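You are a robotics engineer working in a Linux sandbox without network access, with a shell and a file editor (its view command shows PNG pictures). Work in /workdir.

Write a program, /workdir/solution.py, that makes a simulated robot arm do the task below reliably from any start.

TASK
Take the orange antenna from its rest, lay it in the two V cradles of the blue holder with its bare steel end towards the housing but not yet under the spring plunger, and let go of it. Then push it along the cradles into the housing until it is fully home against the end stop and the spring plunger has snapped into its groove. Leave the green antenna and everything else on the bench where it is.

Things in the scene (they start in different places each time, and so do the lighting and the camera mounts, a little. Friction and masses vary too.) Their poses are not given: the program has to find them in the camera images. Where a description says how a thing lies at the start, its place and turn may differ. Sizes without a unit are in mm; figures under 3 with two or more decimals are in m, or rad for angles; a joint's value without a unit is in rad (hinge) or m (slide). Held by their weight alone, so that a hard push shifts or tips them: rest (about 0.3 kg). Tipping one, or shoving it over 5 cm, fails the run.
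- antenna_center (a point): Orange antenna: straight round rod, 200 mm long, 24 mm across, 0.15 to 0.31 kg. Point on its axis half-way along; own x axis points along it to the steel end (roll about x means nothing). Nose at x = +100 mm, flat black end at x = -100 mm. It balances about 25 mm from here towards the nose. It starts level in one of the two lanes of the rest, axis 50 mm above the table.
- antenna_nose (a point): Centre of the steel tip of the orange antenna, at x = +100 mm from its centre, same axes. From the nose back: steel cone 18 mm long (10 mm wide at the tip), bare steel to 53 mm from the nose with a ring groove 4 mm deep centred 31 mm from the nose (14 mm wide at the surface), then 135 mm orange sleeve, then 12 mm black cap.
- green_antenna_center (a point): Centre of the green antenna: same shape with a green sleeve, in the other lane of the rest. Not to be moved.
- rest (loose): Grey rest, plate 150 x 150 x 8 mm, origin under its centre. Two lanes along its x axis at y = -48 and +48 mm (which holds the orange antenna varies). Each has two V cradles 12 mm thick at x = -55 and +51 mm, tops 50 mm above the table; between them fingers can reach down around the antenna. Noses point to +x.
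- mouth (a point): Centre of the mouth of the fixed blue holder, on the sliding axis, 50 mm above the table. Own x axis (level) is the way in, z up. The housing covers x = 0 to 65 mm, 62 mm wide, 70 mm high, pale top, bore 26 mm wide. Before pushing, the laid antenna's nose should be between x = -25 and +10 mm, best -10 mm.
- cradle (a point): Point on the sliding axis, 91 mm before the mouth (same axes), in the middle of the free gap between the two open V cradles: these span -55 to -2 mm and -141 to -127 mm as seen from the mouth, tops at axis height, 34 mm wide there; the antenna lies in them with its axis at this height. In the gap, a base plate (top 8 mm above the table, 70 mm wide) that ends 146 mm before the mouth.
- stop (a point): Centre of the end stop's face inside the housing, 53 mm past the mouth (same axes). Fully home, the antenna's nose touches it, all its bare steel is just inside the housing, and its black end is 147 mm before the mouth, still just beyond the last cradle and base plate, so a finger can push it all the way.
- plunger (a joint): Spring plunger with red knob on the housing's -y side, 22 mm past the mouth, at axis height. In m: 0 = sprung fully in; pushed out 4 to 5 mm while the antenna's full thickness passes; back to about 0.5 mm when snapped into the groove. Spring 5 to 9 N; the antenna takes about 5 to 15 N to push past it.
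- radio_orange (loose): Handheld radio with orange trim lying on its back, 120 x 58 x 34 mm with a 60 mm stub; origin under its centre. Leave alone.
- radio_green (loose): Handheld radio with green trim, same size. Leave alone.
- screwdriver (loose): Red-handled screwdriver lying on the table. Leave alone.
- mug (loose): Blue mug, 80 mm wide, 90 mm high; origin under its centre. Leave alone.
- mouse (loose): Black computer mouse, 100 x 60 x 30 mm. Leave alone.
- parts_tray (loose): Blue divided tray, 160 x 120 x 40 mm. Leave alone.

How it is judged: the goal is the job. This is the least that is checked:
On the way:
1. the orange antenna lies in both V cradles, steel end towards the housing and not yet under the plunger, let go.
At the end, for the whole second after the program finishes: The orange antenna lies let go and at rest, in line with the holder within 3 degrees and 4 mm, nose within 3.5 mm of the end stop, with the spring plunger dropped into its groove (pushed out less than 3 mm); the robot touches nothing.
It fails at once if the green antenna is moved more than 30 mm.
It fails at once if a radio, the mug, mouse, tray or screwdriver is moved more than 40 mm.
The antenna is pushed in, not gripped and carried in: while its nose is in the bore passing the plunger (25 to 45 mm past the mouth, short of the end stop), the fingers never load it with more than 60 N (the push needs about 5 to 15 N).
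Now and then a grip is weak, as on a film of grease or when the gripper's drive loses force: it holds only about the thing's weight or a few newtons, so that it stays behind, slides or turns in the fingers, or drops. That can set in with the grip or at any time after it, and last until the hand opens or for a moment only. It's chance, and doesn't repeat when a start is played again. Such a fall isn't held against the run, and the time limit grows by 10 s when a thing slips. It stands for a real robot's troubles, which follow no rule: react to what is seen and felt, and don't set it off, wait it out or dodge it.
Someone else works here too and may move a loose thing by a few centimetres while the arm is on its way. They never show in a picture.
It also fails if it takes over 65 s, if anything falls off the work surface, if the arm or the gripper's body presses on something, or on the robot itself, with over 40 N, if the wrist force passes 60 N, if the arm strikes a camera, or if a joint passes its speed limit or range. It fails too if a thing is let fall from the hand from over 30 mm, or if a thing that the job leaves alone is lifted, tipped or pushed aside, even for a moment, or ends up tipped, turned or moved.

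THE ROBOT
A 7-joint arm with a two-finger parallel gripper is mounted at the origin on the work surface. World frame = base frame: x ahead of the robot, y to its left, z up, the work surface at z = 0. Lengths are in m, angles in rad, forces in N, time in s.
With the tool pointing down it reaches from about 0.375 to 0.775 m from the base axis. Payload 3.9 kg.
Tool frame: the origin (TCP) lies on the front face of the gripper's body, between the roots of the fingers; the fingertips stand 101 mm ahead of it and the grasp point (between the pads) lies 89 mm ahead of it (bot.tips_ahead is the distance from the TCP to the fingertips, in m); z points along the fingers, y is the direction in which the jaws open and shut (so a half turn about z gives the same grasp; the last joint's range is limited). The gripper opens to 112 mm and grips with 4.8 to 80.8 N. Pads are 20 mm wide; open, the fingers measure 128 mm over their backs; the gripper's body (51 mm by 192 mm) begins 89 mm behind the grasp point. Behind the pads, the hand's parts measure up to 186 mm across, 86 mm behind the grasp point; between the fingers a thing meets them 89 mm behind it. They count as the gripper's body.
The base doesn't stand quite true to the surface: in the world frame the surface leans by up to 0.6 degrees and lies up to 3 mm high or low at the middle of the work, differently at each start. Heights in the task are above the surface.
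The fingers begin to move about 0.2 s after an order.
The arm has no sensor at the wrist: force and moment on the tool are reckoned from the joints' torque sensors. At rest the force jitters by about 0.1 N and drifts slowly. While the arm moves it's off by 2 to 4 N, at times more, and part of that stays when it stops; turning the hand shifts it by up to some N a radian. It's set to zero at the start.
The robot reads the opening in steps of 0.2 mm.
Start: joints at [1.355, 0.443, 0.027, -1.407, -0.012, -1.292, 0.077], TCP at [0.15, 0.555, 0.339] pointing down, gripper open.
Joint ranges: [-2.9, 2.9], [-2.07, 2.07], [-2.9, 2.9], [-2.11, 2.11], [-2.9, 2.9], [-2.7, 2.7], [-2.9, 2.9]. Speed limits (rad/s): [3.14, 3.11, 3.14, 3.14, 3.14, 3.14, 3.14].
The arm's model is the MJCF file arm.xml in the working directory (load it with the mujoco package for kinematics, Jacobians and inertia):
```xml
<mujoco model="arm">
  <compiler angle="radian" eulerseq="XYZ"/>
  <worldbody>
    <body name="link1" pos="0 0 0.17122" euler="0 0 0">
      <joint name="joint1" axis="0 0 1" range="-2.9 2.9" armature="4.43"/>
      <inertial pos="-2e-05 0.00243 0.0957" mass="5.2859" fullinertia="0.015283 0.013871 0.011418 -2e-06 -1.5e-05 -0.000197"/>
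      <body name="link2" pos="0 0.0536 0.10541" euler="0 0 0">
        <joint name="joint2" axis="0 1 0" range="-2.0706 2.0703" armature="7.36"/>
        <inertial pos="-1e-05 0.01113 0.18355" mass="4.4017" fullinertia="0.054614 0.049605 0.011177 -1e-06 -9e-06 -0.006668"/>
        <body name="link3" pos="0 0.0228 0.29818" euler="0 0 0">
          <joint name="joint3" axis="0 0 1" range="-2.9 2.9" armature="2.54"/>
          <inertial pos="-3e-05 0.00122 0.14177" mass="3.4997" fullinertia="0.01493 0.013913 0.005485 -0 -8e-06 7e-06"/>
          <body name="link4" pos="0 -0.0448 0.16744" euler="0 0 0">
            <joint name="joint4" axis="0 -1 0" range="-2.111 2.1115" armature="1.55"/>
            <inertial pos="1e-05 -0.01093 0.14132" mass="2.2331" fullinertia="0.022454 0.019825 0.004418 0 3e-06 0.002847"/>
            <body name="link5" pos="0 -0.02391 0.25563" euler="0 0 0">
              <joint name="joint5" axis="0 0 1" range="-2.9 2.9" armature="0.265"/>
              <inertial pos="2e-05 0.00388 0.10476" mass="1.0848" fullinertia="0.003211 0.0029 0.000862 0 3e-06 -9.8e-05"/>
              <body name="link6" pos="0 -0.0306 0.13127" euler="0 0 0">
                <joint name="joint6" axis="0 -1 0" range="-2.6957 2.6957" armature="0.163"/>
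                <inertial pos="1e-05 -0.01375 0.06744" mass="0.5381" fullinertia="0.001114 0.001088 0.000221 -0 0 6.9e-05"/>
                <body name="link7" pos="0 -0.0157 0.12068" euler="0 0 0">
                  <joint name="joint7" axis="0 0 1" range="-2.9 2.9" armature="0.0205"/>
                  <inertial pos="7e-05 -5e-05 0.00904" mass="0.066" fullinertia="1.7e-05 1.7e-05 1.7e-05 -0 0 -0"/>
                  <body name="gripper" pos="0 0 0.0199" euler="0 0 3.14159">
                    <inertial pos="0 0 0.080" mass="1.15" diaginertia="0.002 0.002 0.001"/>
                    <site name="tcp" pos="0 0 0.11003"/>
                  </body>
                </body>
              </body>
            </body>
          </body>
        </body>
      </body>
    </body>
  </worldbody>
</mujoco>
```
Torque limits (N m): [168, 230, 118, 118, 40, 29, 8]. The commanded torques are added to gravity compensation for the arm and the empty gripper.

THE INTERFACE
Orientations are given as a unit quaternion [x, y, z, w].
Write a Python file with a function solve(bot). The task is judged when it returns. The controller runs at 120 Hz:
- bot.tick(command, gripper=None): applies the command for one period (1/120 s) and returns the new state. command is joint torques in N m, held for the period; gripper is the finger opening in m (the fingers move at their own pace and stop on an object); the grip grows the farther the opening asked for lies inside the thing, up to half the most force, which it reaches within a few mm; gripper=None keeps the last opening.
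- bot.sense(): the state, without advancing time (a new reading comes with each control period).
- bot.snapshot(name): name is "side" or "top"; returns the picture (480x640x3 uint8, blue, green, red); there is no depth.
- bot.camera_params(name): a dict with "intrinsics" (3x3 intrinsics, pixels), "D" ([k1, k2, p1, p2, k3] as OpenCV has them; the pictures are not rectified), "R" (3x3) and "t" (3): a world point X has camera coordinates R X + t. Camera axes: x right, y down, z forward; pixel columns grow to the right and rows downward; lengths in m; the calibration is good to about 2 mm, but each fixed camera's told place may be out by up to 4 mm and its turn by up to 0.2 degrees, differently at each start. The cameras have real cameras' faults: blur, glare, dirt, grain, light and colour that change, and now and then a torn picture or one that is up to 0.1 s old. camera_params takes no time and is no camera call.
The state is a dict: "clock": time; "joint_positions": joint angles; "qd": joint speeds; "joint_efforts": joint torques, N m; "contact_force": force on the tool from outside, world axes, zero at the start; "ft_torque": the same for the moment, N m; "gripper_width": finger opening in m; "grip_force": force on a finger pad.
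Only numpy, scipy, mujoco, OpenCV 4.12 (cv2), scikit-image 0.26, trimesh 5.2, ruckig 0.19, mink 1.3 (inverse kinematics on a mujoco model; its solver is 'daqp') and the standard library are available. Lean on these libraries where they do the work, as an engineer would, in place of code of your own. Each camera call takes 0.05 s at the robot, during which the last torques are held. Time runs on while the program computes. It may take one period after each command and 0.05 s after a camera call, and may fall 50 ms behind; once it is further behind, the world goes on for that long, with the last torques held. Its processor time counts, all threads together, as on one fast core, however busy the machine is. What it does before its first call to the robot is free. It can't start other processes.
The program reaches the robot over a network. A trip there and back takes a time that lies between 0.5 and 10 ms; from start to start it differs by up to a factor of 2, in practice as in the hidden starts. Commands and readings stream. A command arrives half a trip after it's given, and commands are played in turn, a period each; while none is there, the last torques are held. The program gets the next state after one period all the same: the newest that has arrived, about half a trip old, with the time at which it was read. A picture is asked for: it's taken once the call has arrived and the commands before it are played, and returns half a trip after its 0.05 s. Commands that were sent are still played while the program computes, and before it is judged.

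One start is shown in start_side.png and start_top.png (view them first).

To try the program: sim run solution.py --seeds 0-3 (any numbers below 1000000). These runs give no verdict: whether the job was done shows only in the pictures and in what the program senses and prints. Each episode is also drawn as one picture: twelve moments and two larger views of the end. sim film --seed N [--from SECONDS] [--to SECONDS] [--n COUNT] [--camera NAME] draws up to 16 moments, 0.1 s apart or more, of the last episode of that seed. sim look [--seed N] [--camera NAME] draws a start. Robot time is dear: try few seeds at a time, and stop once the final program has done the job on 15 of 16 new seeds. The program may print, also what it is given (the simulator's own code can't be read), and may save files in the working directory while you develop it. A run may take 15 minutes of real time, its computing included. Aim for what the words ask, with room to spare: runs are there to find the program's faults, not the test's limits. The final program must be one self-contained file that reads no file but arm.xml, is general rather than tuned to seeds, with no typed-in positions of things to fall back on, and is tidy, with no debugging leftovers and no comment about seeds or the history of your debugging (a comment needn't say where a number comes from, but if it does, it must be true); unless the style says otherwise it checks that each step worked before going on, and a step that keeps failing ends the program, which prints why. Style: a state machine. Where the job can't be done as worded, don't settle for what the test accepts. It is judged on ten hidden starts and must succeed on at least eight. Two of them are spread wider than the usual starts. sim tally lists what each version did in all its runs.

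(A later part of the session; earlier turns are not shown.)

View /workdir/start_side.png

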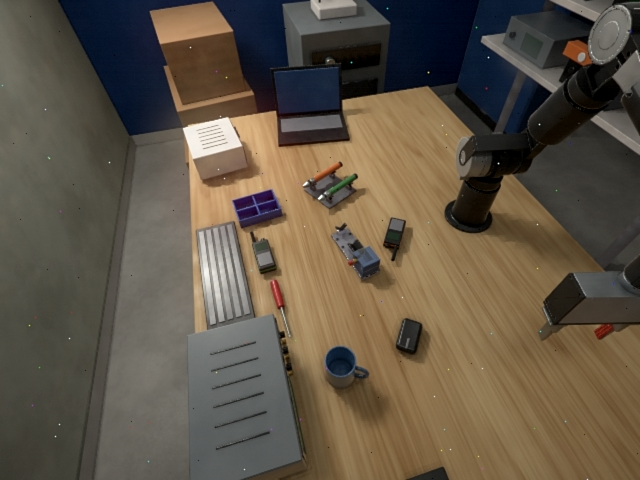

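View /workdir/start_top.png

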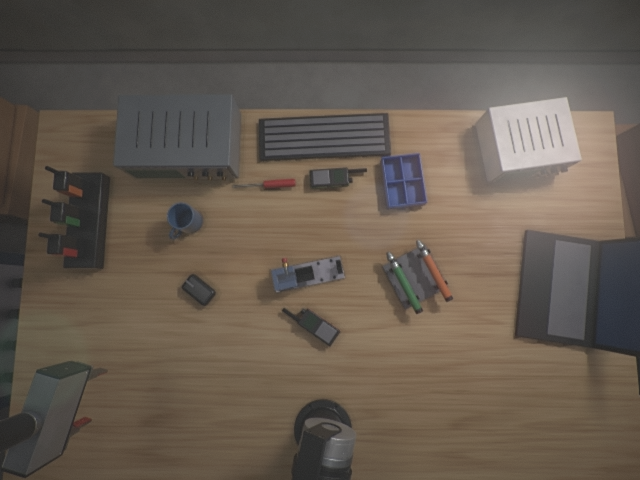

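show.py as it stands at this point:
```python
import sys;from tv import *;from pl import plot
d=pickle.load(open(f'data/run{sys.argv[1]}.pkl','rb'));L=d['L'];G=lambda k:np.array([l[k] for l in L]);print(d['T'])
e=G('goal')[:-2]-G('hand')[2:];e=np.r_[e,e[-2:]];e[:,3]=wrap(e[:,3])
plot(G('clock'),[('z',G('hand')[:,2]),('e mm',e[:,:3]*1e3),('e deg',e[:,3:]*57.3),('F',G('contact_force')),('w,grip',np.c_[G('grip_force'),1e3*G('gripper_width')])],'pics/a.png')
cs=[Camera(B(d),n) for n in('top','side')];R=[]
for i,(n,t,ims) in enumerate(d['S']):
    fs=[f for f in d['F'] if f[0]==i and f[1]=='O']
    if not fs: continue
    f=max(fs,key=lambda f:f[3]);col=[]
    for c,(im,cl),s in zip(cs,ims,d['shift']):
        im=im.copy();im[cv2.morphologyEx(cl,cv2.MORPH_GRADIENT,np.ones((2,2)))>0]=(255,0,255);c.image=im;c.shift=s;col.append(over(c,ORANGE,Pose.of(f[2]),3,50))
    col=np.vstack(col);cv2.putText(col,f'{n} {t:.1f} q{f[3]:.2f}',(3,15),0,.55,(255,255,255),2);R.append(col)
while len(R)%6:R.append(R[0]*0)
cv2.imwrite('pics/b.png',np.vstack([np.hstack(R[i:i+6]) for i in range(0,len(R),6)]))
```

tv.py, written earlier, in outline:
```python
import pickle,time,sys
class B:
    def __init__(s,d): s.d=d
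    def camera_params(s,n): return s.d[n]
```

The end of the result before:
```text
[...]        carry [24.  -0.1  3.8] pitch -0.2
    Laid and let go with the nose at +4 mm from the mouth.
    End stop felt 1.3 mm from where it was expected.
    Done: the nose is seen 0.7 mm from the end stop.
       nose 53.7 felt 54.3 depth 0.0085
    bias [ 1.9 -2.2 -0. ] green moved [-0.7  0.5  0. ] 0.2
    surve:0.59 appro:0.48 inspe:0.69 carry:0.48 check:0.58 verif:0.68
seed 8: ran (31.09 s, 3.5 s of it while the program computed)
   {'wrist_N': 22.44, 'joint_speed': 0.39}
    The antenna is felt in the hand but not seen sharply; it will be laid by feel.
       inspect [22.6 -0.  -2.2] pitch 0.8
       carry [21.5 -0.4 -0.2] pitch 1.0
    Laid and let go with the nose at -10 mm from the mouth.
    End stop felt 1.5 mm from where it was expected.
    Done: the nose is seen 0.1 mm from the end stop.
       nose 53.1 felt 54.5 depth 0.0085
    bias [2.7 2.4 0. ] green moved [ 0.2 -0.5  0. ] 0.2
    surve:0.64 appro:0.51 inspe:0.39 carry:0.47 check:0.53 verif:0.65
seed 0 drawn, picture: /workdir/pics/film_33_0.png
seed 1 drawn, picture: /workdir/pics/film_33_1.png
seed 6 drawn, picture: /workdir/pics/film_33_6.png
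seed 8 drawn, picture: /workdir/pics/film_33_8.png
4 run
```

```bash
cd /workdir; for s in 0 1 8 6; do python show.py $s; cp pics/b.png pics/b$s.png; done; python -c "
import cv2,numpy as np
cv2.imwrite('pics/c.png',np.vstack([cv2.imread(f'pics/b{s}.png') for s in (0,1,8,6)]))"
```

View /workdir/pics/c.png

View /workdir/pics/a.png

View /workdir/pics/film_33_6.png

```text
[('survey', 0.0), ('approach', 0.475), ('grasp', 6.8167), ('lift', 10.1583), ('inspect', 11.0917), ('carry', 12.1583), ('lay', 14.0417), ('check_laid', 17.5583), ('enter', 18.0333), ('push', 20.65), ('verify', 26.025)]
[('survey', 0.0), ('approach', 0.475), ('grasp', 7.1), ('lift', 10.0417), ('inspect', 10.9333), ('carry', 12.2583), ('lay', 15.3083), ('check_laid', 19.1167), ('enter', 19.5917), ('push', 22.2333), ('verify', 28.225)]
[('survey', 0.0), ('approach', 0.475), ('grasp', 6.6167), ('lift', 9.8917), ('inspect', 10.7667), ('carry', 11.975), ('lay', 13.9667), ('check_laid', 17.3167), ('enter', 17.7917), ('push', 21.1167), ('verify', 26.8)]
[('survey', 0.0), ('approach', 0.475), ('grasp', 6.9833), ('lift', 10.1333), ('inspect', 11.0167), ('carry', 12.15), ('lay', 14.55), ('check_laid', 18.8667), ('enter', 19.3417), ('push', 22.6583), ('verify', 27.4333)]
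```

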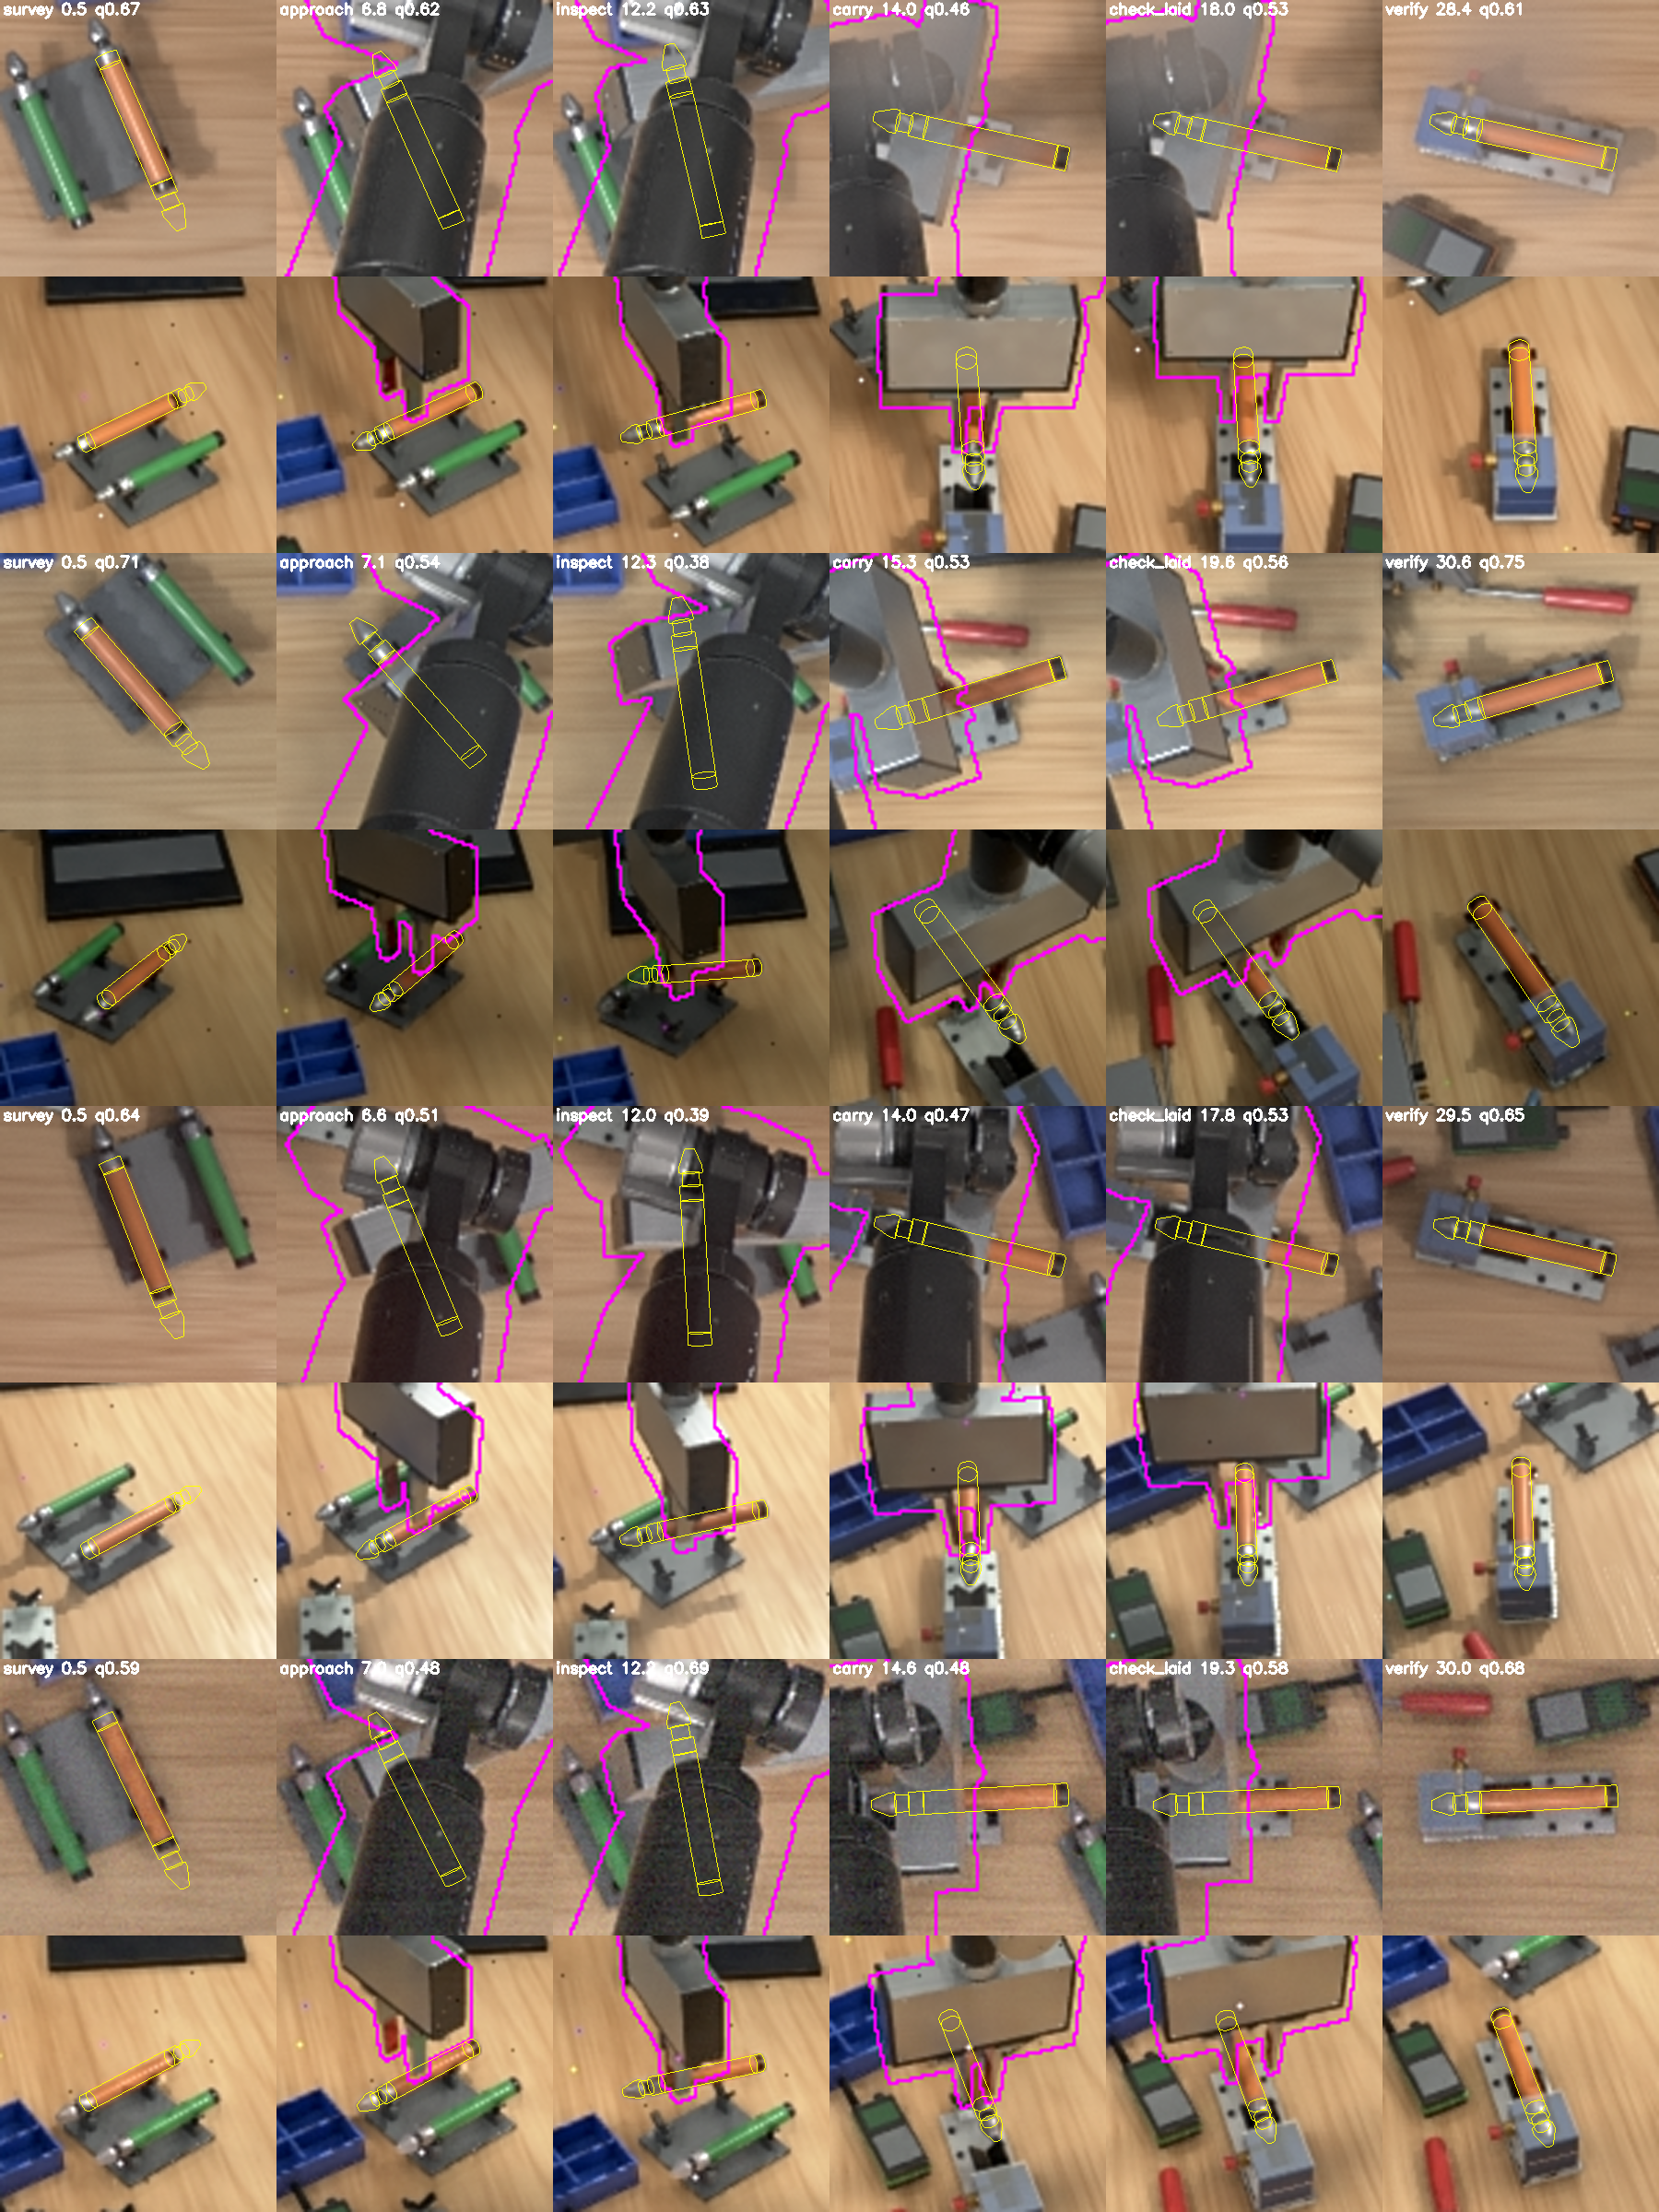

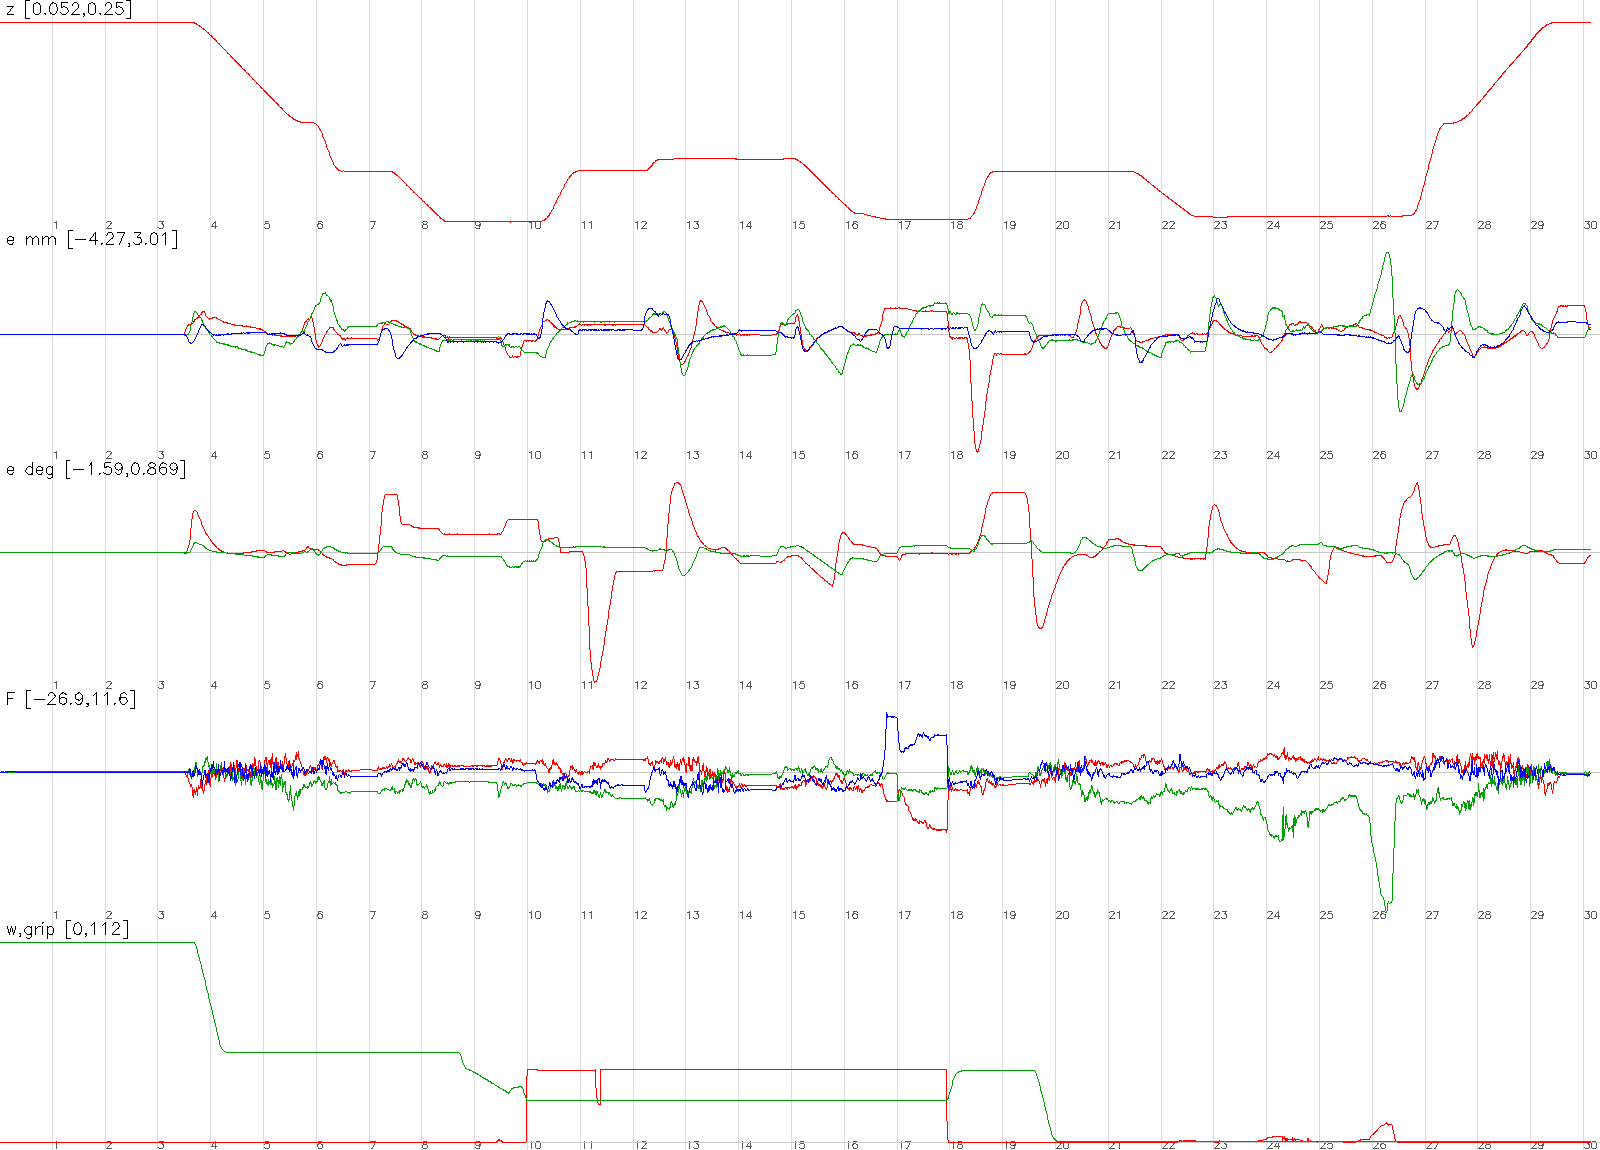

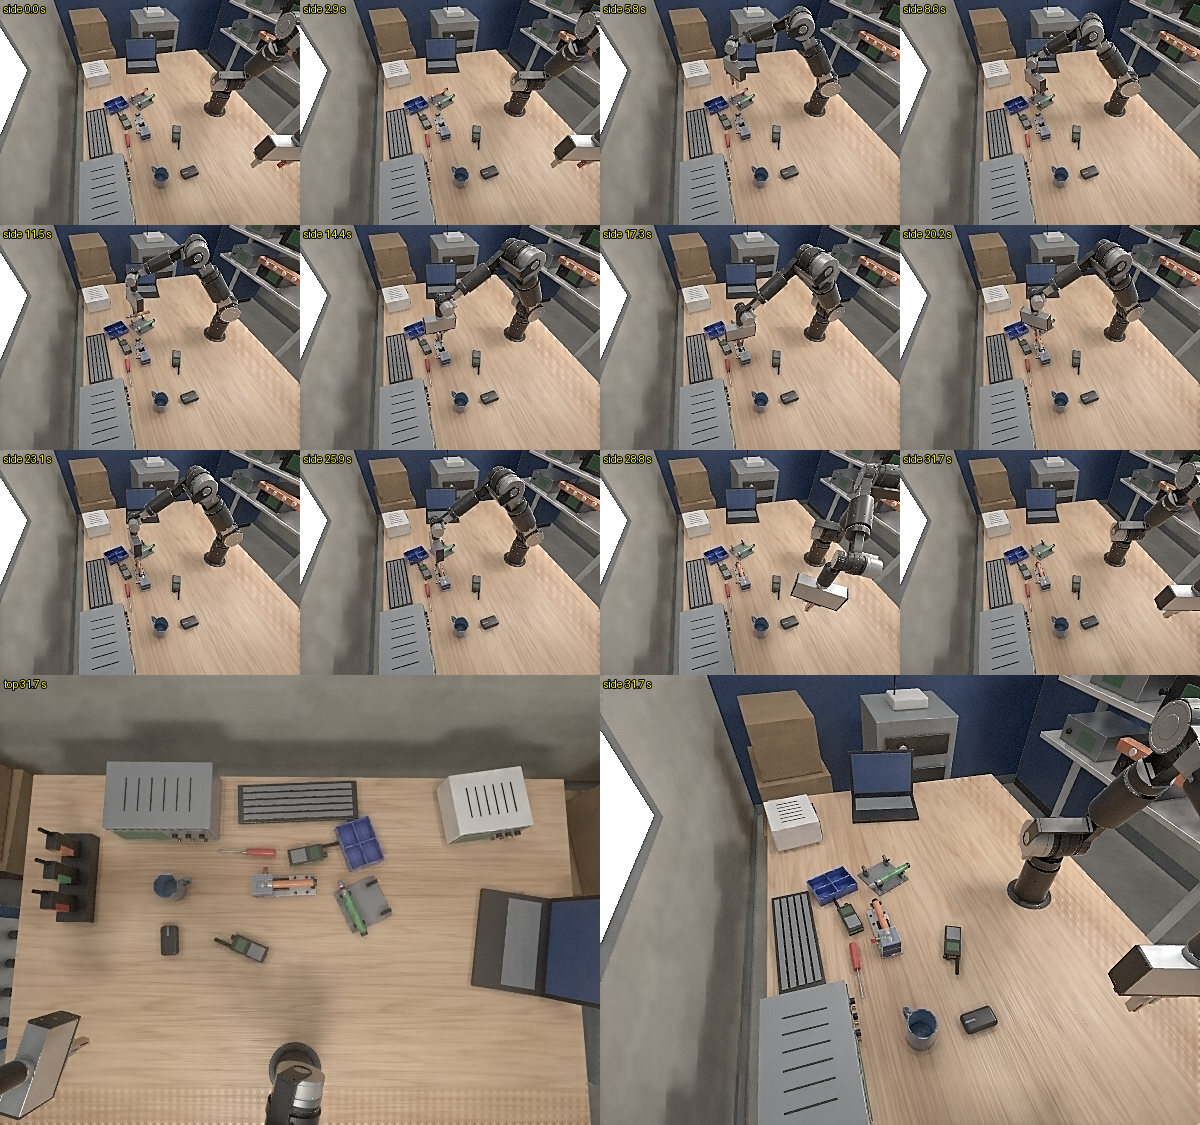

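```bash
cd /workdir; cat > t3.py <<'E'
from tv import *
np.set_printoptions(precision=1,suppress=True,linewidth=200)
KNOB=Shape([(plunger_part(-46,-36,8),DARK),(plunger_part(-60,-46,8),DARK)])
I=[]
for s in (0,1,6,8):
    d=pickle.load(open(f'data/run{s}.pkl','rb'));L=d['L'];G=lambda k:np.array([l[k] for l in L]);T=dict(d['T'])
    t=G('clock');m=(t>T['lift'])&(t<T['lay']+1);g=G('grip_force')[m];print(s,'grip',g.min(),g.max(),t[m][g<37][[0,-1]] if (g<37).any() else '')
    cs=[Camera(B(d),n) for n in('top','side')];H=Pose.of(d['F'][0][2])
    for S in (d['S'][0],d['S'][1],d['S'][2],d['S'][-1]):
        for c,(im,cl),sh in zip(cs,S[2],d['shift']):c.image,c.clear,c.shift=im,cl,sh
        f=fit(cs,KNOB,H,[.001,.01,.001,1e-4,1e-4]);print('  knob',H.local(f.pose.p)*1e3,round(f.quality,2))
    f=[f for f in d['F'] if f[0]==2][0];print('  fit pitch',np.degrees(f[2][4]))
    u=cs[1].project(f[2][:3]);im=cv2.getRectSubPix(d['S'][2][2][1][0],(90,70),tuple(u));I.append(cv2.resize((255*(im/im.max())**.6).astype(np.uint8),None,fx=9,fy=9,interpolation=cv2.INTER_CUBIC))
cv2.imwrite('pics/c.png',np.vstack([np.hstack(I[:2]),np.hstack(I[2:])]))
E
python t3.py
```

View /workdir/pics/c.png

```text
0 grip 40.39466321468353 40.40085196495056 
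  knob [0.  1.2 0.7] 0.43
  knob [-0.   1.5  0.7] 0.45
  knob [0.  1.5 0.7] 0.45
  knob [-0.   0.9  0.6] 0.42
  fit pitch 0.5540353015024063
1 grip 40.39504945278168 40.401198863983154 
  knob [0.2 1.6 1. ] 0.52
  knob [0.3 1.8 1. ] 0.51
  knob [0.2 1.8 0.9] 0.51
  knob [0.  0.9 1. ] 0.52
  fit pitch 14.201483362280413
6 grip 20.753900706768036 40.53105354309082 [11.3 11.4]
  knob [-0.2  0.9  0.5] 0.53
  knob [-0.3  0.8  0.5] 0.52
  knob [-0.1  1.1  0.5] 0.52
  knob [-0.1  0.5  0.6] 0.5
  fit pitch 5.261126008146683
8 grip 40.208709547296166 40.24952866137028 
  knob [-0.5 -0.3  0.3] 0.44
  knob [-0.4 -0.5  0.6] 0.53
  knob [-0.3 -0.4  0.6] 0.53
  knob [-0.4 -0.7  0.4] 0.44
  fit pitch 2.0230005305729533
```

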